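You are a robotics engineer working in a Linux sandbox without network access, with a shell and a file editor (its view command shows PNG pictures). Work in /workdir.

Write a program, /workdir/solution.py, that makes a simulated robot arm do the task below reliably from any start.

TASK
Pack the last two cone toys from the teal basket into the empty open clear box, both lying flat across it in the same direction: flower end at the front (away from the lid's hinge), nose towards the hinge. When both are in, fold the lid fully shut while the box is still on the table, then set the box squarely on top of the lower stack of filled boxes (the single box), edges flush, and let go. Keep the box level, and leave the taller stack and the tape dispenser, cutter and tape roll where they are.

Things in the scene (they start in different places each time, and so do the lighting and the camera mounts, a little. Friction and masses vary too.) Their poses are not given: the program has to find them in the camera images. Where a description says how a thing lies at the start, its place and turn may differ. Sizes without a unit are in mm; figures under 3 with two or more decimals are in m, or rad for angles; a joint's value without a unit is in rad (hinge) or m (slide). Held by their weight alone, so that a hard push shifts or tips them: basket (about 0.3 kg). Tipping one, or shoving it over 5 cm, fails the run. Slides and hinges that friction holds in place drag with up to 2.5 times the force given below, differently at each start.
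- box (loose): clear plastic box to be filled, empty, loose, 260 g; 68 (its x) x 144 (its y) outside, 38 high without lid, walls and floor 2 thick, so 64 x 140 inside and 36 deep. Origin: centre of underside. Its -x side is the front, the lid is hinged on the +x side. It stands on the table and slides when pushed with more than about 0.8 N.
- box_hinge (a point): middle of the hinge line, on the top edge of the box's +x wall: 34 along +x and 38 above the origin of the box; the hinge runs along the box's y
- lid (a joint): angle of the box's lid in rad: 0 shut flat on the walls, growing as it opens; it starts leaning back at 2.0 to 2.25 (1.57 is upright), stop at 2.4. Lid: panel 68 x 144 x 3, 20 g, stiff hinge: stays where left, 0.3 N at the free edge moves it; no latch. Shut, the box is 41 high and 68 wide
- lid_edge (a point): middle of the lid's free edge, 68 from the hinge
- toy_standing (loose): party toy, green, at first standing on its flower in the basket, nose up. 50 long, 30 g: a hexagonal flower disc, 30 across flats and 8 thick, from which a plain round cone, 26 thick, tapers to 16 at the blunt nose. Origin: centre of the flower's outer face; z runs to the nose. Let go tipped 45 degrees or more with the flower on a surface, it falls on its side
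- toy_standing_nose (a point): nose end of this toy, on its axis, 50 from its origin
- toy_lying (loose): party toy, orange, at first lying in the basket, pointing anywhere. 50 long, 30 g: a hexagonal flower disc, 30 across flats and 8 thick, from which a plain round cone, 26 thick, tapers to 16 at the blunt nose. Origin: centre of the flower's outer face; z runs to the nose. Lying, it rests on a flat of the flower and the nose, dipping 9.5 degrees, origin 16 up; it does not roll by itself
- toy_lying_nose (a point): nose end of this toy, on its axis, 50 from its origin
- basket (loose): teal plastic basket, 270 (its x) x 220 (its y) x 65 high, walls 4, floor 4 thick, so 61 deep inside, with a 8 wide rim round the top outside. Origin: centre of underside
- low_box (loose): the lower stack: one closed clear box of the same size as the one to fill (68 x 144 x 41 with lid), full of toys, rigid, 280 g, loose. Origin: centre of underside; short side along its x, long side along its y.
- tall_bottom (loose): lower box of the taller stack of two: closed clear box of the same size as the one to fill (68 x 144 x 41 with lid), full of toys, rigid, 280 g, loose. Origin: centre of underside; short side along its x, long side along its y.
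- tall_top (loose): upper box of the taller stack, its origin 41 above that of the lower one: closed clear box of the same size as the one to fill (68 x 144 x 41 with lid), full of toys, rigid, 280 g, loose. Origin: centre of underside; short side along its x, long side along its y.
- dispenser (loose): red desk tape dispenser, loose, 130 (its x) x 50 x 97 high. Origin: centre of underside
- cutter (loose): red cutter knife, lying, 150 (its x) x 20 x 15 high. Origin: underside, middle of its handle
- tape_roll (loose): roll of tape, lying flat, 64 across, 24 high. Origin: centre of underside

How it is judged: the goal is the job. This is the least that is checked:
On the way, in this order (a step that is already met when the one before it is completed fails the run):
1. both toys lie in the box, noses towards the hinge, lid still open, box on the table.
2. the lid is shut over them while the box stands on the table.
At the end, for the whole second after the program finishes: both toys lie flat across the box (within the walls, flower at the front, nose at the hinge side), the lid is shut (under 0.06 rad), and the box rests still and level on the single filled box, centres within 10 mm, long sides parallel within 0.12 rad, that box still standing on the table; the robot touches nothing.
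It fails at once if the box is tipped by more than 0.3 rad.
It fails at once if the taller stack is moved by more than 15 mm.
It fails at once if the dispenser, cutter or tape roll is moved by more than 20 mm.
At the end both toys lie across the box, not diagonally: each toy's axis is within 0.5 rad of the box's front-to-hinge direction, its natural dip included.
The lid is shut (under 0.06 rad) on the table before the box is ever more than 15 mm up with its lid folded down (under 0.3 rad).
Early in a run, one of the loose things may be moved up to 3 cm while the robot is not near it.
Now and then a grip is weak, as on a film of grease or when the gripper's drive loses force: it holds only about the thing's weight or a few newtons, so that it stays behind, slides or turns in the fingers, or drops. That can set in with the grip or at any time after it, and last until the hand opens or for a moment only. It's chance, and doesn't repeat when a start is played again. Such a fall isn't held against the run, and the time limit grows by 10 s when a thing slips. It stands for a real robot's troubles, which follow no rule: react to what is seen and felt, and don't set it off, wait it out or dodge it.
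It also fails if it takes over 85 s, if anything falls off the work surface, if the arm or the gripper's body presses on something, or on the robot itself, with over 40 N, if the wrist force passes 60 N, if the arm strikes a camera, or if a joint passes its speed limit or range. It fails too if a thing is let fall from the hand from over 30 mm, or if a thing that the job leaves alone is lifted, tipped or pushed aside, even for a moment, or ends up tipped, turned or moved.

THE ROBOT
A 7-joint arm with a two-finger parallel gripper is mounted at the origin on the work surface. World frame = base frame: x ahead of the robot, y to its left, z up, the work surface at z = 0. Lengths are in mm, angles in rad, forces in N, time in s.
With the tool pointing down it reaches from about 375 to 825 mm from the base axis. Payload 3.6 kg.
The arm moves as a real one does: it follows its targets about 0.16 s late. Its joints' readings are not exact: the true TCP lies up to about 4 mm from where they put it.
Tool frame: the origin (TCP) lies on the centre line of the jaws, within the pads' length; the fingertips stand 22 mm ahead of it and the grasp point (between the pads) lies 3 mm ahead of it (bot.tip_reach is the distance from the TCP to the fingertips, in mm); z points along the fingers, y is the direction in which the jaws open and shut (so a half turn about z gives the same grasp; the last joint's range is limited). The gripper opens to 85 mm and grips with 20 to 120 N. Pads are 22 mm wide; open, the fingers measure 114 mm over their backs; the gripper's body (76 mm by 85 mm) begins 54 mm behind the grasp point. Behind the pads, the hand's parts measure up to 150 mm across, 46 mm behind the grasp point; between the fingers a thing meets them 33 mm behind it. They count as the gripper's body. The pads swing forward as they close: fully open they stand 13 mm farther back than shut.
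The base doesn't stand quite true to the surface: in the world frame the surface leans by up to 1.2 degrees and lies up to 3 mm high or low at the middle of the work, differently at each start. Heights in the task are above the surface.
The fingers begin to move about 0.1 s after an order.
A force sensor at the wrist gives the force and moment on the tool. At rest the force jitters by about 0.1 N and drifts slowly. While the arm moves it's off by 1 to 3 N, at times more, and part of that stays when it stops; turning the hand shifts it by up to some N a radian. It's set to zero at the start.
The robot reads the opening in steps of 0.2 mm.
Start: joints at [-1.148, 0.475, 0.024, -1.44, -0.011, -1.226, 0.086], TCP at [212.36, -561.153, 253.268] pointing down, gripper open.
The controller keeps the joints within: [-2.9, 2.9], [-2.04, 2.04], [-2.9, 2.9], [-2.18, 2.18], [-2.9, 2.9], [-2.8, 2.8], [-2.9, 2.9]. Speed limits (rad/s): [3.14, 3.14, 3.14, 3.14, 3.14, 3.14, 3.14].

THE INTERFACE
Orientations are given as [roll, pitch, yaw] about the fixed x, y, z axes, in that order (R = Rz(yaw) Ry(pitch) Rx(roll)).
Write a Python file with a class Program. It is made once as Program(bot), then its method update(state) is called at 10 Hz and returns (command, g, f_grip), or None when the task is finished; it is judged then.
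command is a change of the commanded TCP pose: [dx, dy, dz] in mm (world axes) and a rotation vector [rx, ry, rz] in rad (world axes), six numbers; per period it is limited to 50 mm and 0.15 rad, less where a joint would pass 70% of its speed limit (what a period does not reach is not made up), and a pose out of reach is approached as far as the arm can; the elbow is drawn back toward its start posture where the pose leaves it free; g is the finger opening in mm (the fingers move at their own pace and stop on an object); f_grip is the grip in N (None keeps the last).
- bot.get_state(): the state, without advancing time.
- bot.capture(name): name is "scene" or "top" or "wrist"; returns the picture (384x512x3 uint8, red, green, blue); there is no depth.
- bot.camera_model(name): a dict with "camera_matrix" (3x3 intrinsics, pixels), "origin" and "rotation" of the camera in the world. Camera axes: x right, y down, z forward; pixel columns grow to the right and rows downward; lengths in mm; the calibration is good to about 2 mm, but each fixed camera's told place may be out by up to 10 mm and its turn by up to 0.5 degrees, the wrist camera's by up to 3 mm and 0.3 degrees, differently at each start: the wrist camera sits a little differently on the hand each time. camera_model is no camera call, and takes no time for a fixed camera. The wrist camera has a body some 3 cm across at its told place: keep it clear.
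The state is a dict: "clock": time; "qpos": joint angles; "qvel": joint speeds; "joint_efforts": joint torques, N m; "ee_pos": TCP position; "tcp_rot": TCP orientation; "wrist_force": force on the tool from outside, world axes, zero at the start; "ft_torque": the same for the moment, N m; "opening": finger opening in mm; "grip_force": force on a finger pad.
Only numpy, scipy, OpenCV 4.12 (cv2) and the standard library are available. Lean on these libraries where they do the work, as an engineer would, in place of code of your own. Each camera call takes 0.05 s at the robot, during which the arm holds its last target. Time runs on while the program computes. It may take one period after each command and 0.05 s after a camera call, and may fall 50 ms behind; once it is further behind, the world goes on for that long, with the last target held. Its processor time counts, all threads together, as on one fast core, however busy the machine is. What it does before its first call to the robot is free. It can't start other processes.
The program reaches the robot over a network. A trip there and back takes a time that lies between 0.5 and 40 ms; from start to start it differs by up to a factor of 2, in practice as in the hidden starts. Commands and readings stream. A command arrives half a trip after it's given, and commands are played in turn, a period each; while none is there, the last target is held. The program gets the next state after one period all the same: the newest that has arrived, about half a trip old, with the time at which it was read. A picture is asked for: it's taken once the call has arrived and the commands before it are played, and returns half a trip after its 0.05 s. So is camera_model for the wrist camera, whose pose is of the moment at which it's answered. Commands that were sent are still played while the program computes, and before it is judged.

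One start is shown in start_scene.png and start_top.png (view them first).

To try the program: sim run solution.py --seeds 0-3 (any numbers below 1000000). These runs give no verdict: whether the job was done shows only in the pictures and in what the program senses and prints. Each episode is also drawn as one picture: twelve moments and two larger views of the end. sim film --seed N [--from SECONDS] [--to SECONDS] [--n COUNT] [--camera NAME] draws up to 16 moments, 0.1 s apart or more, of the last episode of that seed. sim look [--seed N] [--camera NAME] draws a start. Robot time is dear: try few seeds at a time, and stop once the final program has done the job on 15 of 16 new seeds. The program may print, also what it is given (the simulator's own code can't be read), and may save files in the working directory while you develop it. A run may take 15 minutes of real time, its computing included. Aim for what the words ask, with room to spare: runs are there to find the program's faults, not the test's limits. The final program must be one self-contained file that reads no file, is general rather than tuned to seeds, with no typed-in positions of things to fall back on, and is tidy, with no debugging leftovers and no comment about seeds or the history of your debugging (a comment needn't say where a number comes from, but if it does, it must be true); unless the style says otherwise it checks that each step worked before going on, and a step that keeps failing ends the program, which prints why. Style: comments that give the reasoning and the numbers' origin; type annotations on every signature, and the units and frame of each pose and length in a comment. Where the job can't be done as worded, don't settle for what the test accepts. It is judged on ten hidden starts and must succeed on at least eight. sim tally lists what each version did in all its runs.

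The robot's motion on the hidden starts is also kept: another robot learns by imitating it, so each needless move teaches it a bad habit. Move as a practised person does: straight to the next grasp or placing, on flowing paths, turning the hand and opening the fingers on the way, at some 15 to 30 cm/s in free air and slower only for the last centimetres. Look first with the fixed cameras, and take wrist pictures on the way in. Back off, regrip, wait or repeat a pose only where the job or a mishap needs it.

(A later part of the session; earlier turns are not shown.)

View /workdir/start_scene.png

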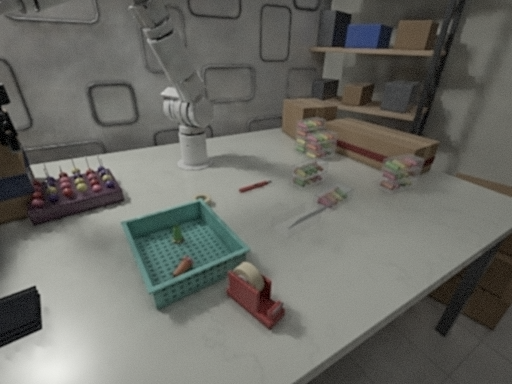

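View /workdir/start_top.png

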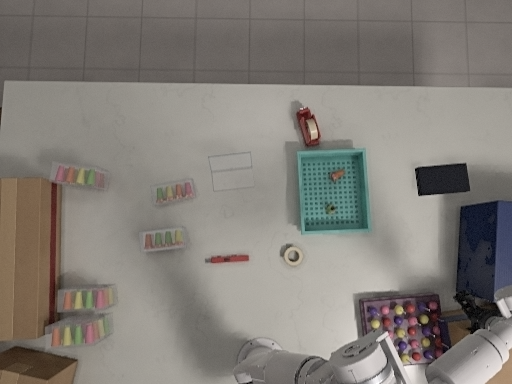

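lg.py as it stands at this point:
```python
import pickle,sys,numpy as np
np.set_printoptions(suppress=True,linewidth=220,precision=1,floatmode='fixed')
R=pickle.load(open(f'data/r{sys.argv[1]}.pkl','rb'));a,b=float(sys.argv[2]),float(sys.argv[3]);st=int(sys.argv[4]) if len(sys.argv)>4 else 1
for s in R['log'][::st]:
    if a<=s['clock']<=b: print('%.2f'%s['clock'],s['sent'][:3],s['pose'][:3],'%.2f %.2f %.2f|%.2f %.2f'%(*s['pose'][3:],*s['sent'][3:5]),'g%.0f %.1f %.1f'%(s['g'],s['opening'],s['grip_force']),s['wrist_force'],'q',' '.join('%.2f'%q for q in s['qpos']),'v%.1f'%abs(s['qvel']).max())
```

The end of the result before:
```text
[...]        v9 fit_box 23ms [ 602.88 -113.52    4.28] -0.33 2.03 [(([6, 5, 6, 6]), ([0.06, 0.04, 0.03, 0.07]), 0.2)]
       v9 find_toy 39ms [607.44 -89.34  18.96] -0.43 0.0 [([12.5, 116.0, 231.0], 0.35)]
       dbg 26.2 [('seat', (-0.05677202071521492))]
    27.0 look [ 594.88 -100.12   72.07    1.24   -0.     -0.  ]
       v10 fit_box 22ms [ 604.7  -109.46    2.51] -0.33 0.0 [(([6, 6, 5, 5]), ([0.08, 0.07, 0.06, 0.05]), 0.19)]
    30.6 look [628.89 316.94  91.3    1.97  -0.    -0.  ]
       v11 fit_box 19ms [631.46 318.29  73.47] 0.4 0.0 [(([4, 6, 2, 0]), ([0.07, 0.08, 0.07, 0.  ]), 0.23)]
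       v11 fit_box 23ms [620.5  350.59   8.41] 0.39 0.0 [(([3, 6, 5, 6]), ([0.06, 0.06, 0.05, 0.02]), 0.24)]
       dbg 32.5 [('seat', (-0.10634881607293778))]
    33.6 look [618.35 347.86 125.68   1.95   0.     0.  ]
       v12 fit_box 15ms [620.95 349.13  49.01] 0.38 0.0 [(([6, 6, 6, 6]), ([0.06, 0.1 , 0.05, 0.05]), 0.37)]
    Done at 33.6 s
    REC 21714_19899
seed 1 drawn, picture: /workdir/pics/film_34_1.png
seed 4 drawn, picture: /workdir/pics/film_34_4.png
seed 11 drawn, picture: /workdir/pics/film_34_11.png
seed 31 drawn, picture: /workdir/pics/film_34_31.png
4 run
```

```bash
cd /workdir; python3 lg.py 4 24 33 | cut -c1-150; echo; python3 lg.py 11 23.5 29.5 | cut -c1-150
```

View /workdir/pics/film_34_4.png

```text
24.08 [628.7  41.2  85.7] [629.8  39.3 125.4] 2.02 0.00 -0.01|2.03 0.00 g50 50.0 0.0 [0.6 0.5 1.5] q -0.03 0.59 0.25 -1.54 -0.16 -1.03 -1.76 v0.2
24.18 [628.7  41.2  77.1] [632.6  39.9 114.0] 2.03 0.00 -0.01|2.03 0.00 g50 50.0 0.0 [2.1 1.1 0.4] q -0.02 0.61 0.24 -1.54 -0.16 -1.00 -1.76 v0.3
24.28 [628.5  41.1  76.1] [631.0  40.0  97.9] 2.03 0.00 -0.00|2.03 0.00 g50 50.0 0.0 [ 0.2  0.7 -0.2] q -0.01 0.63 0.23 -1.56 -0.16 -0.97 -1.77 v0.2
24.38 [626.6  40.1  77.3] [628.9  40.3  85.1] 2.03 0.00 0.00|2.03 0.00 g50 50.0 0.0 [ 0.3  0.6 -0.5] q -0.01 0.64 0.22 -1.57 -0.16 -0.95 -1.77 v0.2
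24.48 [622.0  37.8  80.1] [628.4  40.6  79.0] 2.03 -0.00 0.00|2.03 0.00 g50 50.0 0.0 [ 1.0  0.4 -1.1] q 0.00 0.65 0.21 -1.57 -0.16 -0.94 -1.77 v0.1
24.58 [614.4  34.0  84.8] [627.4  40.4  77.5] 2.03 -0.00 0.00|2.03 0.00 g50 50.0 0.0 [0.6 0.9 0.4] q 0.01 0.65 0.20 -1.57 -0.15 -0.94 -1.78 v0.1
24.68 [604.4  29.1  90.8] [624.5  39.8  75.9] 2.04 -0.00 0.00|2.03 0.00 g50 50.0 0.0 [ 2.2  1.5 -1.1] q 0.01 0.65 0.19 -1.58 -0.14 -0.93 -1.78 v0.1
24.78 [593.3  23.5  96.0] [618.5  37.3  79.4] 2.04 -0.00 0.00|2.03 0.00 g50 50.0 0.4 [1.8 0.6 0.1] q 0.01 0.64 0.19 -1.59 -0.14 -0.93 -1.79 v0.2
24.88 [581.0  17.4  97.1] [610.4  33.6  85.6] 2.03 -0.00 0.00|2.03 0.00 g50 50.0 0.1 [ 1.0 -0.2 -0.2] q 0.01 0.61 0.18 -1.61 -0.13 -0.92 -1.80 v0.2
24.98 [568.9  11.3  95.3] [600.3  29.1  91.6] 2.04 -0.00 0.00|2.03 0.00 g50 50.0 0.1 [ 1.1 -0.1  0.3] q 0.01 0.59 0.17 -1.64 -0.12 -0.92 -1.81 v0.3
25.08 [557.5   5.6  90.4] [589.1  23.9  95.3] 2.04 0.00 -0.00|2.03 0.00 g50 50.0 0.1 [ 1.0 -0.1 -0.2] q 0.01 0.57 0.16 -1.67 -0.11 -0.91 -1.83 v0.3
25.18 [547.3   0.6  82.7] [577.3  18.2  95.7] 2.04 0.00 -0.00|2.03 0.00 g50 50.0 0.1 [0.9 1.1 0.5] q 0.01 0.55 0.14 -1.70 -0.10 -0.89 -1.84 v0.3
25.28 [539.0  -3.6  72.6] [565.7  12.3  93.0] 2.04 0.00 -0.00|2.03 0.00 g50 50.0 0.1 [1.0 1.1 0.2] q 0.01 0.54 0.13 -1.74 -0.09 -0.87 -1.86 v0.3
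25.38 [533.5  -6.3  61.6] [554.8   6.8  87.2] 2.04 0.00 -0.00|2.03 0.00 g50 50.0 0.1 [0.6 0.6 0.6] q 0.01 0.53 0.12 -1.77 -0.08 -0.85 -1.87 v0.3
25.48 [530.7  -7.7  52.4] [545.1   1.9  79.0] 2.04 0.00 0.00|2.03 0.00 g50 50.0 0.1 [ 0.2  0.5 -1.0] q 0.01 0.53 0.11 -1.80 -0.08 -0.82 -1.88 v0.3
25.58 [529.8  -8.2  46.6] [538.0  -2.5  71.4] 2.04 0.00 -0.00|2.03 0.00 g50 50.0 0.1 [0.8 0.7 0.5] q 0.01 0.53 0.10 -1.83 -0.07 -0.79 -1.89 v0.3
25.68 [529.5  -8.3  44.3] [533.6  -5.6  62.0] 2.04 0.00 -0.00|2.03 0.00 g50 50.0 0.1 [0.7 0.7 0.0] q 0.01 0.54 0.09 -1.85 -0.07 -0.76 -1.90 v0.3
25.78 [529.4  -8.4  44.0] [531.2  -7.9  53.5] 2.03 0.00 -0.00|2.03 0.00 g50 50.0 0.1 [ 0.2  0.6 -0.1] q 0.01 0.55 0.08 -1.86 -0.07 -0.74 -1.90 v0.2
25.88 [529.4  -8.4  44.0] [530.0  -9.7  48.1] 2.03 0.00 -0.00|2.03 0.00 g50 50.0 0.0 [ 0.6  0.5 -0.1] q 0.01 0.56 0.08 -1.86 -0.06 -0.73 -1.91 v0.1
25.98 [529.4  -8.4  44.0] [529.5 -10.8  45.6] 2.03 0.00 -0.00|2.03 0.00 g50 50.0 0.0 [0.4 0.4 0.3] q 0.01 0.56 0.07 -1.86 -0.06 -0.72 -1.91 v0.0
26.08 [529.4  -8.4  43.0] [529.3  -9.8  44.6] 2.03 0.00 0.00|2.03 0.00 g50 50.0 0.0 [0.8 0.6 0.4] q 0.02 0.56 0.07 -1.86 -0.06 -0.72 -1.91 v0.0
26.18 [529.4  -8.4  42.0] [528.8  -9.2  44.0] 2.03 -0.00 0.00|2.03 0.00 g50 50.0 0.3 [1.0 0.2 0.6] q 0.02 0.56 0.06 -1.86 -0.05 -0.72 -1.92 v0.1
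26.28 [529.4  -8.4  42.8] [528.8  -9.1  43.6] 2.03 0.00 0.00|2.03 0.00 g50 50.0 3.9 [ 0.4 -0.3  7.5] q 0.03 0.56 0.06 -1.86 -0.05 -0.72 -1.92 v0.0
26.38 [529.4  -8.4  49.4] [528.8  -9.2  43.3] 2.03 0.00 -0.00|2.03 0.00 g50 50.0 6.9 [-0.7 -0.2 13.4] q 0.03 0.57 0.06 -1.86 -0.05 -0.72 -1.92 v0.0
26.48 [529.4  -8.4  64.3] [528.8  -9.1  43.4] 2.03 0.00 -0.00|2.03 0.00 g50 50.0 5.3 [-0.6 -0.5 10.3] q 0.03 0.57 0.05 -1.86 -0.04 -0.72 -1.92 v0.0
26.58 [529.4  -8.4  84.9] [528.7  -8.9  44.1] 2.03 0.00 0.00|2.03 0.00 g50 50.0 0.0 [ 3.2  0.3 -1.7] q 0.03 0.57 0.05 -1.86 -0.04 -0.72 -1.93 v0.2
26.68 [530.4  -7.9 105.5] [526.0  -8.4  52.6] 2.03 -0.00 0.01|2.03 0.00 g50 50.0 0.0 [ 0.4  0.7 -0.8] q 0.04 0.55 0.05 -1.85 -0.04 -0.75 -1.93 v0.3
26.78 [537.5  -4.3 120.3] [527.3  -8.4  69.4] 2.03 -0.00 0.01|2.03 0.00 g50 50.0 0.0 [ 1.2 -0.2 -0.9] q 0.04 0.53 0.05 -1.84 -0.03 -0.78 -1.93 v0.4
26.88 [550.8   2.3 126.9] [528.4  -8.1  88.6] 2.03 -0.00 0.01|2.03 0.00 g50 50.0 0.0 [-0.3  0.6  0.9] q 0.04 0.50 0.04 -1.82 -0.03 -0.83 -1.94 v0.4
26.98 [564.1   8.9 127.7] [532.9  -6.2 105.9] 2.03 -0.00 0.01|2.03 0.00 g50 50.0 0.0 [-0.2  1.0  1.1] q 0.04 0.48 0.04 -1.79 -0.03 -0.87 -1.93 v0.4
27.08 [571.2  12.5 127.7] [542.1  -2.7 118.0] 2.03 -0.00 0.00|2.03 0.00 g50 50.0 0.0 [ 0.2  0.3 -0.4] q 0.05 0.48 0.04 -1.76 -0.03 -0.91 -1.93 v0.4
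27.18 [572.2  13.0 127.7] [554.5   3.7 125.4] 2.03 -0.00 -0.00|2.03 0.00 g50 50.0 0.0 [0.3 1.2 0.1] q 0.06 0.49 0.05 -1.72 -0.03 -0.93 -1.92 v0.3
27.28 [572.2  13.0 127.7] [565.1   9.5 127.3] 2.03 0.00 -0.00|2.03 0.00 g50 50.0 0.0 [ 2.0  1.0 -0.4] q 0.06 0.50 0.05 -1.69 -0.03 -0.94 -1.91 v0.2
27.38 [572.2  13.0 127.7] [569.6  13.7 127.7] 2.04 0.00 -0.00|2.03 0.00 g50 50.0 0.0 [0.9 0.6 0.1] q 0.07 0.51 0.05 -1.67 -0.03 -0.95 -1.91 v0.1
27.48 [572.2  13.0 127.7] [571.3  16.7 127.7] 2.04 -0.00 -0.00|2.03 0.00 g50 50.0 0.0 [ 0.3  1.6 -0.5] q 0.07 0.52 0.05 -1.67 -0.03 -0.96 -1.91 v0.0
27.58 [572.2  13.0 127.7] [572.0  15.7 127.7] 2.04 0.00 -0.00|2.03 0.00 g50 50.0 0.0 [0.3 0.5 0.2] q 0.07 0.52 0.05 -1.67 -0.03 -0.96 -1.91 v0.0
27.68 [571.3  12.5 127.7] [572.2  14.3 127.7] 2.04 0.00 -0.00|2.03 0.00 g50 50.0 0.0 [ 0.6 -0.0  0.4] q 0.07 0.52 0.05 -1.66 -0.03 -0.96 -1.91 v0.0
27.91 [564.3   9.1 127.7] [572.2  12.7 127.7] 2.03 0.00 -0.00|2.03 0.00 g50 50.0 0.0 [0.4 0.6 0.1] q 0.07 0.52 0.04 -1.66 -0.03 -0.96 -1.91 v0.0
28.01 [551.4   2.6 127.8] [572.0  12.4 127.7] 2.03 0.00 -0.00|2.03 0.00 g50 50.0 0.0 [0.5 0.3 0.1] q 0.07 0.52 0.04 -1.66 -0.03 -0.96 -1.91 v0.0
28.11 [538.4  -3.8 127.9] [568.6  11.1 126.3] 2.04 -0.00 0.00|2.04 0.00 g50 50.0 0.0 [ 1.5  1.3 -0.6] q 0.07 0.52 0.04 -1.67 -0.02 -0.96 -1.92 v0.2
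28.21 [531.4  -7.2 126.9] [558.9   7.6 126.1] 2.04 -0.00 0.00|2.04 0.00 g50 50.0 0.0 [ 0.6  1.4 -0.5] q 0.07 0.50 0.03 -1.70 -0.02 -0.95 -1.93 v0.3
28.31 [530.5  -7.7 118.2] [547.1   1.7 126.8] 2.04 -0.00 0.00|2.04 0.00 g50 50.0 0.0 [ 1.1 -0.4  0.7] q 0.07 0.48 0.02 -1.73 -0.01 -0.93 -1.94 v0.3
28.41 [530.5  -7.7 100.2] [536.9  -3.6 126.6] 2.04 -0.00 0.00|2.04 0.00 g50 50.0 0.0 [0.4 0.5 1.5] q 0.07 0.47 0.02 -1.76 -0.01 -0.92 -1.95 v0.2
28.51 [530.5  -7.7  78.0] [532.8  -7.1 122.3] 2.04 -0.00 0.00|2.04 0.00 g50 50.0 0.0 [ 0.0  0.6 -0.5] q 0.06 0.47 0.01 -1.77 -0.01 -0.90 -1.96 v0.2
28.61 [530.5  -7.7  59.9] [532.1  -9.1 112.2] 2.03 0.00 -0.00|2.04 0.00 g50 50.0 0.0 [0.0 0.9 1.1] q 0.06 0.48 0.01 -1.79 -0.01 -0.87 -1.96 v0.4
28.71 [530.5  -7.7  51.3] [531.6  -9.9  94.2] 2.03 0.00 -0.00|2.04 0.00 g50 50.0 0.0 [ 0.4 -0.0  0.5] q 0.06 0.50 0.01 -1.81 -0.00 -0.83 -1.96 v0.4
28.81 [530.3  -7.8  47.7] [531.2 -10.2  75.4] 2.03 0.00 -0.00|2.04 0.00 g50 50.0 0.0 [ 0.6  0.7 -0.9] q 0.06 0.53 0.00 -1.82 -0.00 -0.79 -1.96 v0.4
28.91 [529.8  -8.1  39.8] [530.9 -10.7  61.7] 2.03 0.00 -0.00|2.04 0.00 g50 50.0 0.0 [ 0.8  1.1 -0.6] q 0.06 0.55 0.00 -1.83 -0.00 -0.76 -1.96 v0.2
29.01 [529.9  -8.0  42.3] [530.8 -11.5  53.4] 2.03 0.00 -0.00|2.04 0.00 g50 50.0 0.0 [ 0.9  0.9 -0.1] q 0.07 0.56 -0.00 -1.84 0.00 -0.74 -1.96 v0.2
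29.11 [529.9  -8.0  42.3] [530.4 -10.5  46.2] 2.03 0.00 -0.00|2.04 0.00 g50 50.0 0.0 [ 0.8  0.9 -0.3] q 0.07 0.57 -0.00 -1.84 0.00 -0.73 -1.97 v0.1
29.21 [529.9  -8.0  42.3] [530.1  -9.8  43.6] 2.03 0.00 -0.00|2.04 0.00 g50 50.0 3.2 [-1.2 -0.4  6.5] q 0.07 0.58 -0.00 -1.84 0.00 -0.72 -1.97 v0.0
29.31 [529.9  -8.0  43.1] [530.2  -9.7  43.5] 2.03 0.00 -0.00|2.04 0.00 g50 50.0 3.9 [-0.8 -1.6  7.8] q 0.07 0.58 -0.01 -1.84 0.00 -0.72 -1.97 v0.0
29.41 [529.9  -8.0  49.7] [530.2  -9.6  43.5] 2.03 0.00 -0.00|2.04 0.00 g50 50.0 3.8 [-0.0 -1.8  7.4] q 0.08 0.58 -0.01 -1.84 0.01 -0.72 -1.97 v0.0
29.51 [529.9  -8.0  64.4] [530.2  -9.6  43.6] 2.03 0.00 -0.00|2.04 0.00 g50 50.0 3.2 [ 0.1 -1.9  6.1] q 0.08 0.58 -0.01 -1.84 0.01 -0.72 -1.97 v0.0
29.61 [529.9  -8.0  85.0] [529.1  -9.3  44.2] 2.03 0.00 0.00|2.04 0.00 g50 50.0 0.0 [ 1.0  0.5 -1.0] q 0.08 0.58 -0.01 -1.84 0.01 -0.72 -1.97 v0.2
29.71 [530.9  -7.5 105.5] [526.4  -8.5  53.1] 2.04 -0.00 0.01|2.04 0.00 g50 50.0 0.0 [ 1.2  0.4 -0.7] q 0.08 0.56 -0.01 -1.84 0.01 -0.75 -1.97 v0.3
29.81 [538.0  -3.9 120.3] [527.9  -8.3  70.0] 2.04 -0.00 0.01|2.04 0.00 g50 50.0 0.0 [ 1.4 -0.2 -0.4] q 0.08 0.54 -0.01 -1.82 0.01 -0.79 -1.97 v0.4
29.91 [551.3   2.7 126.9] [528.8  -7.8  89.2] 2.04 -0.00 0.01|2.04 0.00 g50 50.0 0.0 [0.1 0.2 0.5] q 0.08 0.51 -0.01 -1.80 0.01 -0.83 -1.97 v0.4
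30.01 [564.6   9.4 127.7] [533.2  -6.0 106.4] 2.03 -0.00 0.00|2.04 0.00 g50 50.0 0.0 [-0.7 -0.4  1.7] q 0.09 0.49 -0.01 -1.78 0.01 -0.87 -1.97 v0.4
30.11 [571.7  13.0 127.7] [542.4  -2.0 118.3] 2.03 -0.00 0.00|2.04 0.00 g50 50.0 0.0 [-0.6 -0.1 -0.5] q 0.09 0.49 -0.01 -1.74 0.01 -0.91 -1.96 v0.4
30.21 [572.6  13.5 127.7] [555.0   4.1 125.8] 2.03 -0.00 -0.00|2.04 0.00 g50 50.0 0.0 [1.1 0.4 0.3] q 0.09 0.50 -0.01 -1.70 0.01 -0.94 -1.95 v0.3
30.31 [572.6  13.5 127.7] [565.6   9.8 127.8] 2.03 0.00 -0.01|2.04 0.00 g50 50.0 0.0 [ 1.0  0.5 -0.0] q 0.10 0.51 -0.00 -1.68 0.00 -0.95 -1.94 v0.2
30.41 [572.6  13.5 127.7] [570.1  14.0 128.0] 2.04 0.00 -0.00|2.04 0.00 g50 50.0 0.0 [ 0.6  0.5 -0.6] q 0.10 0.52 0.00 -1.66 0.00 -0.96 -1.93 v0.1
30.51 [572.6  13.5 127.7] [571.7  16.8 127.9] 2.04 -0.00 -0.00|2.04 0.00 g50 50.0 0.0 [0.4 1.8 0.2] q 0.11 0.52 0.00 -1.66 0.00 -0.96 -1.93 v0.0
30.61 [572.6  13.5 127.7] [572.2  15.7 127.8] 2.04 -0.00 -0.00|2.04 0.00 g50 50.0 0.0 [0.4 0.7 0.2] q 0.11 0.53 0.00 -1.65 -0.00 -0.96 -1.93 v0.0
30.71 [571.7  13.0 127.7] [572.5  14.8 127.7] 2.04 -0.00 -0.00|2.04 0.00 g50 50.0 0.0 [ 0.6  0.5 -0.1] q 0.10 0.53 0.00 -1.65 -0.00 -0.96 -1.93 v0.0
30.93 [564.6   9.6 127.7] [572.7  14.0 127.6] 2.04 -0.00 -0.00|2.04 0.00 g50 50.0 0.0 [ 0.4  0.7 -0.1] q 0.10 0.53 0.00 -1.65 -0.00 -0.96 -1.93 v0.0
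31.02 [551.4   3.2 127.8] [572.6  13.6 127.7] 2.04 0.00 -0.00|2.04 0.00 g50 50.0 0.0 [ 0.1  0.8 -0.3] q 0.10 0.53 0.00 -1.65 -0.00 -0.96 -1.93 v0.0
31.12 [538.2  -3.3 127.9] [569.0  11.9 126.3] 2.04 0.00 0.00|2.03 0.00 g50 50.0 0.0 [ 1.4  0.5 -0.2] q 0.10 0.52 -0.00 -1.66 0.00 -0.96 -1.94 v0.2
31.23 [531.1  -6.7 126.9] [559.1   8.4 126.1] 2.04 -0.00 0.00|2.03 0.00 g50 50.0 0.0 [ 1.2  0.9 -0.0] q 0.10 0.51 -0.01 -1.69 0.00 -0.95 -1.95 v0.3
31.32 [530.1  -7.1 118.2] [547.1   1.8 126.8] 2.04 -0.00 0.00|2.03 0.00 g50 50.0 0.0 [0.4 0.3 0.3] q 0.10 0.49 -0.02 -1.72 0.01 -0.93 -1.96 v0.3
31.43 [530.1  -7.1 100.2] [536.8  -4.0 126.5] 2.04 -0.00 0.00|2.03 0.00 g50 50.0 0.0 [0.2 0.5 0.2] q 0.09 0.47 -0.02 -1.75 0.01 -0.92 -1.97 v0.2
31.52 [530.1  -7.1  77.9] [532.5  -7.8 122.2] 2.03 0.00 0.00|2.03 0.00 g50 50.0 0.0 [ 0.5  0.3 -0.3] q 0.09 0.47 -0.02 -1.77 0.01 -0.90 -1.97 v0.2
31.62 [530.1  -7.1  59.9] [531.8 -10.2 112.1] 2.03 0.00 -0.00|2.03 0.00 g50 50.0 0.0 [ 0.1 -0.6  1.1] q 0.09 0.48 -0.03 -1.78 0.02 -0.87 -1.97 v0.4
31.73 [530.1  -7.1  51.2] [531.3  -9.5  94.1] 2.03 0.00 -0.00|2.03 0.00 g50 50.0 0.0 [-0.0  1.2  0.1] q 0.09 0.51 -0.03 -1.80 0.02 -0.83 -1.98 v0.4
31.82 [530.0  -7.2  47.6] [530.9  -9.2  75.4] 2.03 0.00 -0.00|2.03 0.00 g50 50.0 0.0 [ 0.7  0.3 -0.3] q 0.09 0.53 -0.03 -1.81 0.02 -0.79 -1.98 v0.4
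31.93 [529.5  -7.5  39.9] [530.6  -9.5  61.7] 2.03 0.00 -0.00|2.03 0.00 g50 50.0 0.0 [ 0.3  0.0 -0.6] q 0.09 0.55 -0.03 -1.82 0.02 -0.76 -1.98 v0.2
32.02 [529.6  -7.4  42.5] [530.5 -10.1  53.3] 2.03 0.00 -0.00|2.03 0.00 g50 50.0 0.0 [0.6 0.6 0.4] q 0.09 0.57 -0.03 -1.83 0.02 -0.74 -1.98 v0.2
32.12 [529.6  -7.4  42.5] [530.0  -9.7  46.2] 2.03 0.00 -0.00|2.03 0.00 g50 50.0 0.0 [ 0.2  0.2 -1.0] q 0.09 0.58 -0.03 -1.84 0.02 -0.73 -1.98 v0.1
32.23 [529.6  -7.4  42.5] [529.7  -9.1  43.6] 2.03 0.00 -0.00|2.03 0.00 g50 50.0 2.6 [-1.1 -0.2  5.4] q 0.09 0.58 -0.03 -1.84 0.02 -0.72 -1.98 v0.0
32.33 [529.6  -7.4  41.5] [530.0  -8.9  43.6] 2.03 0.00 -0.00|2.03 0.00 g50 50.0 3.2 [-0.7 -0.6  6.1] q 0.09 0.58 -0.03 -1.84 0.02 -0.72 -1.98 v0.0
32.42 [529.6  -7.4  40.5] [530.0  -8.9  43.5] 2.03 0.00 -0.00|2.03 0.00 g50 50.0 3.5 [-0.9 -0.9  6.6] q 0.09 0.58 -0.03 -1.84 0.03 -0.72 -1.98 v0.0
32.52 [529.6  -7.4  41.3] [530.0  -8.9  43.3] 2.03 0.00 -0.00|2.03 0.00 g50 50.0 5.8 [-2.2 -0.7 11.1] q 0.09 0.58 -0.03 -1.84 0.03 -0.72 -1.98 v0.0
32.62 [529.6  -7.4  48.0] [530.1  -9.0  43.1] 2.04 0.00 -0.00|2.03 0.00 g50 50.0 8.4 [-3.6 -0.6 16.8] q 0.09 0.58 -0.03 -1.84 0.03 -0.72 -1.99 v0.1
32.73 [529.6  -7.4  63.1] [530.1  -9.0  43.1] 2.04 0.00 -0.00|2.03 0.00 g50 50.0 8.1 [-2.9 -0.5 16.1] q 0.10 0.58 -0.03 -1.84 0.03 -0.72 -1.99 v0.0
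32.83 [529.6  -7.4  84.1] [529.9  -8.9  43.8] 2.03 0.00 -0.00|2.03 0.00 g50 50.0 1.4 [ 3.7 -0.7  1.7] q 0.10 0.58 -0.04 -1.84 0.03 -0.72 -1.99 v0.1
32.92 [530.6  -6.9 105.1] [525.7  -8.0  51.2] 2.03 -0.00 0.01|2.03 0.00 g50 50.0 0.0 [-0.5 -0.1 -1.8] q 0.10 0.57 -0.04 -1.83 0.03 -0.75 -1.99 v0.3

23.55 [522.2  47.8 119.1] [517.5  44.2 122.6] 1.64 0.00 -0.00|1.79 0.00 g50 50.0 0.0 [ 0.6  0.5 -0.1] q 0.01 0.41 0.22 -1.86 -0.11 -0.88 -1.35 v0.9
23.65 [522.2  47.9 111.3] [520.0  46.2 122.7] 1.72 0.00 -0.00|1.80 0.00 g50 50.0 0.0 [-0.5  1.0  0.5] q 0.01 0.41 0.23 -1.86 -0.12 -0.88 -1.43 v0.6
23.75 [522.2  47.9  96.7] [521.5  47.2 122.0] 1.76 0.00 -0.00|1.80 0.00 g50 50.0 0.0 [0.3 0.5 0.6] q 0.01 0.42 0.23 -1.85 -0.12 -0.88 -1.47 v0.3
23.85 [522.2  47.9  82.1] [522.3  47.6 117.6] 1.79 0.00 -0.00|1.80 0.00 g50 50.0 0.0 [-0.5  0.4  0.8] q 0.01 0.43 0.22 -1.85 -0.12 -0.87 -1.49 v0.1
23.95 [522.2  47.9  74.3] [525.2  48.4 107.4] 1.79 0.00 -0.01|1.80 0.00 g50 50.0 0.0 [ 3.5  1.3 -0.1] q 0.02 0.44 0.21 -1.86 -0.12 -0.85 -1.50 v0.3
24.05 [522.0  47.8  73.3] [524.1  48.2  93.1] 1.79 -0.00 -0.00|1.80 0.00 g50 50.0 0.0 [ 0.5  0.2 -0.8] q 0.03 0.46 0.20 -1.87 -0.12 -0.82 -1.50 v0.3
24.15 [519.8  47.4  74.4] [523.2  47.9  81.7] 1.80 0.00 -0.00|1.80 0.00 g50 50.0 0.0 [ 0.2  0.4 -0.5] q 0.04 0.48 0.19 -1.88 -0.12 -0.79 -1.50 v0.2
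24.25 [514.5  46.1  77.1] [522.8  47.4  76.2] 1.80 0.00 -0.00|1.80 0.00 g50 50.0 0.0 [ 0.2 -0.0 -0.2] q 0.05 0.49 0.18 -1.88 -0.12 -0.78 -1.51 v0.1
24.35 [505.7  44.1  81.5] [521.2  47.3  74.8] 1.80 0.00 -0.00|1.80 0.00 g50 50.0 0.0 [0.1 0.1 0.6] q 0.05 0.49 0.17 -1.88 -0.11 -0.78 -1.51 v0.1
24.45 [494.2  41.5  87.1] [516.5  46.6  73.7] 1.80 -0.00 0.00|1.80 0.00 g50 50.0 0.0 [-0.0  0.8  0.2] q 0.06 0.49 0.16 -1.89 -0.11 -0.77 -1.52 v0.1
24.55 [480.5  38.3  88.6] [510.2  45.1  77.2] 1.80 -0.00 0.00|1.80 0.00 g50 50.0 0.3 [0.8 0.9 0.3] q 0.06 0.48 0.15 -1.90 -0.10 -0.77 -1.53 v0.2
24.65 [466.7  35.2  87.2] [500.6  43.0  82.4] 1.80 0.00 0.00|1.80 0.00 g50 50.0 0.2 [-0.1  0.2  0.2] q 0.07 0.45 0.14 -1.92 -0.09 -0.77 -1.54 v0.2
24.75 [453.7  32.2  82.7] [488.9  40.3  86.2] 1.80 0.00 0.00|1.80 0.00 g50 50.0 0.2 [-0.2  0.1  1.0] q 0.08 0.43 0.13 -1.95 -0.08 -0.76 -1.55 v0.3
24.85 [442.0  29.5  75.2] [475.9  37.3  87.1] 1.80 0.00 -0.00|1.80 0.00 g50 50.0 0.2 [-0.2 -0.4  0.3] q 0.08 0.41 0.12 -1.98 -0.07 -0.75 -1.55 v0.3
24.95 [432.4  27.3  64.9] [462.8  34.3  84.8] 1.80 0.00 -0.00|1.80 0.00 g50 50.0 0.2 [0.1 0.2 0.2] q 0.09 0.40 0.11 -2.02 -0.06 -0.73 -1.56 v0.3
25.05 [426.1  25.9  53.6] [450.5  31.5  79.3] 1.80 0.00 -0.00|1.80 0.00 g50 50.0 0.2 [0.1 0.2 0.0] q 0.10 0.39 0.09 -2.05 -0.05 -0.70 -1.57 v0.3
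25.15 [422.9  25.2  44.2] [439.9  29.0  71.6] 1.80 0.00 -0.00|1.80 0.00 g50 50.0 0.2 [ 0.1 -0.3 -0.3] q 0.11 0.39 0.08 -2.09 -0.05 -0.67 -1.58 v0.3
25.25 [421.8  24.9  38.2] [432.4  27.3  63.1] 1.80 0.00 -0.01|1.80 0.00 g50 50.0 0.2 [ 0.4 -0.3  0.5] q 0.12 0.39 0.06 -2.11 -0.04 -0.63 -1.59 v0.3
25.35 [421.5  24.8  35.8] [427.1  26.1  53.5] 1.80 0.00 -0.01|1.80 0.00 g50 50.0 0.2 [-0.7 -0.4  0.4] q 0.13 0.41 0.05 -2.13 -0.03 -0.60 -1.59 v0.3
25.45 [421.4  24.8  35.5] [424.1  25.4  45.2] 1.80 0.00 -0.00|1.80 0.00 g50 50.0 0.1 [-0.7  0.3  0.1] q 0.14 0.42 0.04 -2.14 -0.03 -0.58 -1.60 v0.2
25.55 [421.4  24.8  35.5] [422.6  25.1  39.8] 1.80 0.00 -0.00|1.80 0.00 g50 50.0 0.1 [-0.5  0.2  0.6] q 0.15 0.43 0.03 -2.14 -0.02 -0.56 -1.61 v0.1
25.65 [421.4  24.8  34.5] [422.0  25.0  37.2] 1.80 0.00 -0.00|1.80 0.00 g50 50.0 0.1 [0.4 0.3 1.0] q 0.15 0.44 0.02 -2.14 -0.02 -0.56 -1.61 v0.1
25.75 [421.4  24.8  35.3] [421.8  24.9  36.3] 1.80 0.00 -0.00|1.80 0.00 g50 50.0 3.6 [0.7 1.1 8.1] q 0.16 0.44 0.01 -2.14 -0.01 -0.55 -1.62 v0.1
25.85 [421.4  24.8  41.9] [421.8  24.9  35.9] 1.80 0.00 -0.00|1.80 0.00 g50 50.0 7.6 [ 1.0  1.0 15.9] q 0.16 0.44 0.01 -2.14 -0.01 -0.55 -1.62 v0.0
25.95 [421.4  24.8  56.6] [421.7  24.9  36.0] 1.80 0.00 -0.00|1.80 0.00 g50 50.0 5.9 [ 1.5  0.9 12.8] q 0.16 0.44 0.00 -2.14 -0.00 -0.55 -1.62 v0.0
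26.05 [421.4  24.8  77.2] [419.5  24.6  37.1] 1.80 -0.00 0.00|1.80 0.00 g50 50.0 0.0 [-0.5  0.1 -0.7] q 0.17 0.44 -0.00 -2.14 0.00 -0.56 -1.63 v0.2
26.15 [422.5  25.1  97.7] [416.9  24.0  46.1] 1.80 -0.00 0.01|1.80 0.00 g50 50.0 0.0 [ 0.3  0.4 -0.1] q 0.17 0.43 -0.01 -2.13 0.00 -0.60 -1.63 v0.3
26.25 [430.2  26.8 112.5] [419.1  24.3  62.3] 1.80 -0.00 0.01|1.80 0.00 g50 50.0 0.0 [ 0.2 -0.3 -0.2] q 0.18 0.39 -0.01 -2.12 0.01 -0.63 -1.63 v0.5
26.35 [444.7  30.2 119.1] [420.0  24.5  81.3] 1.80 -0.00 0.01|1.80 0.00 g50 50.0 0.0 [0.2 0.3 0.2] q 0.18 0.36 -0.01 -2.10 0.01 -0.69 -1.64 v0.6
26.45 [459.2  33.5 119.9] [423.6  25.4  98.3] 1.80 -0.00 0.01|1.80 0.00 g50 50.0 0.0 [-1.2 -0.5  2.0] q 0.18 0.34 -0.02 -2.07 0.01 -0.74 -1.64 v0.5
26.55 [467.0  35.2 119.9] [433.8  27.8 109.8] 1.80 -0.00 0.01|1.80 0.00 g50 50.0 0.0 [-0.5  0.4 -0.4] q 0.18 0.33 -0.02 -2.04 0.01 -0.78 -1.63 v0.4
26.65 [468.0  35.5 119.9] [447.5  30.3 116.9] 1.79 -0.00 0.00|1.80 0.00 g50 50.0 0.0 [-0.0 -0.3  1.2] q 0.18 0.34 -0.02 -2.00 0.01 -0.80 -1.63 v0.3
26.75 [468.0  35.5 119.9] [458.8  32.8 118.9] 1.79 -0.00 -0.00|1.80 0.00 g50 50.0 0.0 [0.9 0.7 0.6] q 0.18 0.36 -0.02 -1.97 0.01 -0.82 -1.63 v0.2
26.85 [468.0  35.5 119.9] [464.3  34.3 119.5] 1.79 -0.00 -0.00|1.80 0.00 g50 50.0 0.0 [0.0 0.2 0.4] q 0.18 0.36 -0.01 -1.95 0.01 -0.82 -1.63 v0.1
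26.95 [467.0  35.2 119.9] [466.5  35.4 119.6] 1.80 -0.00 0.00|1.80 0.00 g50 50.0 0.0 [0.1 0.0 0.1] q 0.18 0.37 -0.01 -1.95 0.01 -0.83 -1.63 v0.0
27.17 [459.7  33.3 119.8] [467.8  35.5 119.8] 1.80 0.00 0.00|1.80 0.00 g50 50.0 0.0 [0.0 0.1 0.3] q 0.19 0.37 -0.02 -1.94 0.01 -0.83 -1.63 v0.0
27.27 [446.1  29.8 119.8] [467.5  35.4 119.9] 1.80 0.00 0.00|1.80 0.00 g50 50.0 0.0 [0.1 0.1 0.3] q 0.19 0.37 -0.02 -1.94 0.01 -0.83 -1.63 v0.0
27.37 [432.5  26.2 119.7] [464.2  34.5 119.0] 1.80 0.00 0.00|1.80 0.00 g50 50.0 0.0 [ 1.0 -0.1 -0.1] q 0.19 0.37 -0.02 -1.95 0.01 -0.83 -1.63 v0.2
27.47 [425.3  24.3 118.6] [454.1  31.8 118.7] 1.80 0.00 0.00|1.80 0.00 g50 50.0 0.0 [ 0.1  0.3 -0.2] q 0.20 0.35 -0.03 -1.98 0.01 -0.82 -1.64 v0.3
27.57 [424.3  24.1 110.3] [441.6  28.5 119.1] 1.80 0.00 0.00|1.80 0.00 g50 50.0 0.0 [-0.7 -0.4 -0.8] q 0.20 0.33 -0.04 -2.01 0.02 -0.81 -1.65 v0.3
27.67 [424.3  24.1  93.0] [430.6  25.8 118.7] 1.80 -0.00 0.00|1.80 0.00 g50 50.0 0.0 [-1.0 -0.1  0.5] q 0.20 0.32 -0.05 -2.03 0.02 -0.80 -1.65 v0.2
27.77 [424.3  24.1  71.8] [426.6  24.8 114.7] 1.80 -0.00 -0.00|1.80 0.00 g50 50.0 0.0 [-0.9  0.3  1.0] q 0.21 0.32 -0.05 -2.05 0.02 -0.78 -1.65 v0.3
27.87 [424.3  24.1  54.5] [425.7  24.9 104.1] 1.80 -0.00 -0.00|1.80 0.00 g50 50.0 0.0 [0.6 0.4 1.5] q 0.21 0.33 -0.05 -2.06 0.03 -0.74 -1.66 v0.4
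27.97 [424.3  24.1  46.2] [425.4  24.9  86.8] 1.80 -0.00 -0.00|1.80 0.00 g50 50.0 0.0 [-0.7  0.5  0.2] q 0.21 0.36 -0.05 -2.08 0.03 -0.70 -1.66 v0.5
28.07 [424.1  24.1  42.5] [425.2  24.4  69.0] 1.80 -0.00 -0.00|1.80 0.00 g50 50.0 0.0 [-0.4 -0.0  0.7] q 0.21 0.39 -0.06 -2.10 0.04 -0.65 -1.67 v0.4
28.17 [423.7  23.9  35.3] [425.0  24.4  56.0] 1.80 -0.00 -0.00|1.80 0.00 g50 50.0 0.0 [-0.1  0.0 -0.5] q 0.21 0.42 -0.06 -2.11 0.04 -0.61 -1.67 v0.3
28.27 [423.8  24.0  37.9] [424.9  24.3  48.0] 1.80 -0.00 -0.00|1.80 0.00 g50 50.0 0.0 [-0.2  0.1  0.7] q 0.21 0.44 -0.06 -2.11 0.05 -0.59 -1.68 v0.2
28.37 [423.8  24.0  37.9] [424.5  24.2  41.3] 1.80 -0.00 -0.00|1.80 0.00 g50 50.0 0.0 [-0.1  0.3 -0.4] q 0.21 0.45 -0.06 -2.11 0.05 -0.58 -1.68 v0.1
28.47 [423.8  24.0  36.9] [424.1  24.1  38.7] 1.80 0.00 -0.00|1.80 0.00 g50 50.0 0.0 [-0.5  0.4  0.2] q 0.22 0.46 -0.06 -2.12 0.05 -0.57 -1.68 v0.0
28.57 [423.8  24.0  35.9] [423.9  24.0  38.2] 1.80 0.00 -0.00|1.80 0.00 g50 50.0 0.0 [-0.6  0.5  0.5] q 0.22 0.46 -0.07 -2.12 0.05 -0.57 -1.68 v0.0
28.67 [423.8  24.0  34.9] [423.7  24.0  37.6] 1.80 0.00 -0.00|1.80 0.00 g50 50.0 0.0 [-0.3  0.2  0.3] q 0.22 0.46 -0.07 -2.12 0.06 -0.57 -1.69 v0.0
28.77 [423.8  24.0  33.9] [423.6  24.0  36.6] 1.80 0.00 -0.00|1.80 0.00 g50 50.0 0.7 [-0.3  0.5  1.9] q 0.22 0.46 -0.07 -2.12 0.06 -0.57 -1.69 v0.0
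28.87 [423.7  23.9  38.1] [423.7  23.9  36.1] 1.80 0.00 -0.00|1.80 0.00 g50 50.0 6.5 [-1.3  0.8 13.5] q 0.22 0.46 -0.07 -2.12 0.06 -0.56 -1.69 v0.0
28.97 [423.7  23.9  50.1] [423.7  23.9  35.8] 1.80 0.00 -0.00|1.80 0.00 g50 50.0 9.3 [-1.7  0.5 19.1] q 0.22 0.46 -0.07 -2.12 0.06 -0.56 -1.69 v0.0
29.07 [424.7  24.2  62.0] [423.7  23.9  36.1] 1.80 0.00 -0.00|1.80 0.00 g85 50.0 6.5 [-1.2  0.8 12.8] q 0.23 0.46 -0.08 -2.12 0.06 -0.56 -1.69 v0.0
29.17 [432.5  26.0  64.1] [420.5  23.4  41.0] 1.80 -0.00 0.01|1.80 0.00 g85 50.0 0.0 [-0.3  0.7 -0.9] q 0.23 0.45 -0.08 -2.11 0.06 -0.59 -1.69 v0.4
29.27 [447.0  29.3  64.1] [421.9  24.0  51.7] 1.80 -0.00 0.01|1.80 0.00 g85 60.7 0.0 [0.2 0.4 0.9] q 0.23 0.43 -0.08 -2.10 0.06 -0.62 -1.69 v0.3
29.37 [461.6  32.7  64.1] [427.8  25.2  59.3] 1.80 -0.00 0.00|1.80 0.00 g85 74.7 0.0 [-0.6  0.3  0.1] q 0.23 0.43 -0.08 -2.08 0.06 -0.64 -1.69 v0.2
29.47 [469.4  34.4  64.1] [439.3  27.1  64.2] 1.80 0.00 -0.00|1.80 0.00 g85 84.9 0.0 [0.6 0.1 0.9] q 0.23 0.43 -0.08 -2.05 0.06 -0.66 -1.68 v0.3
```

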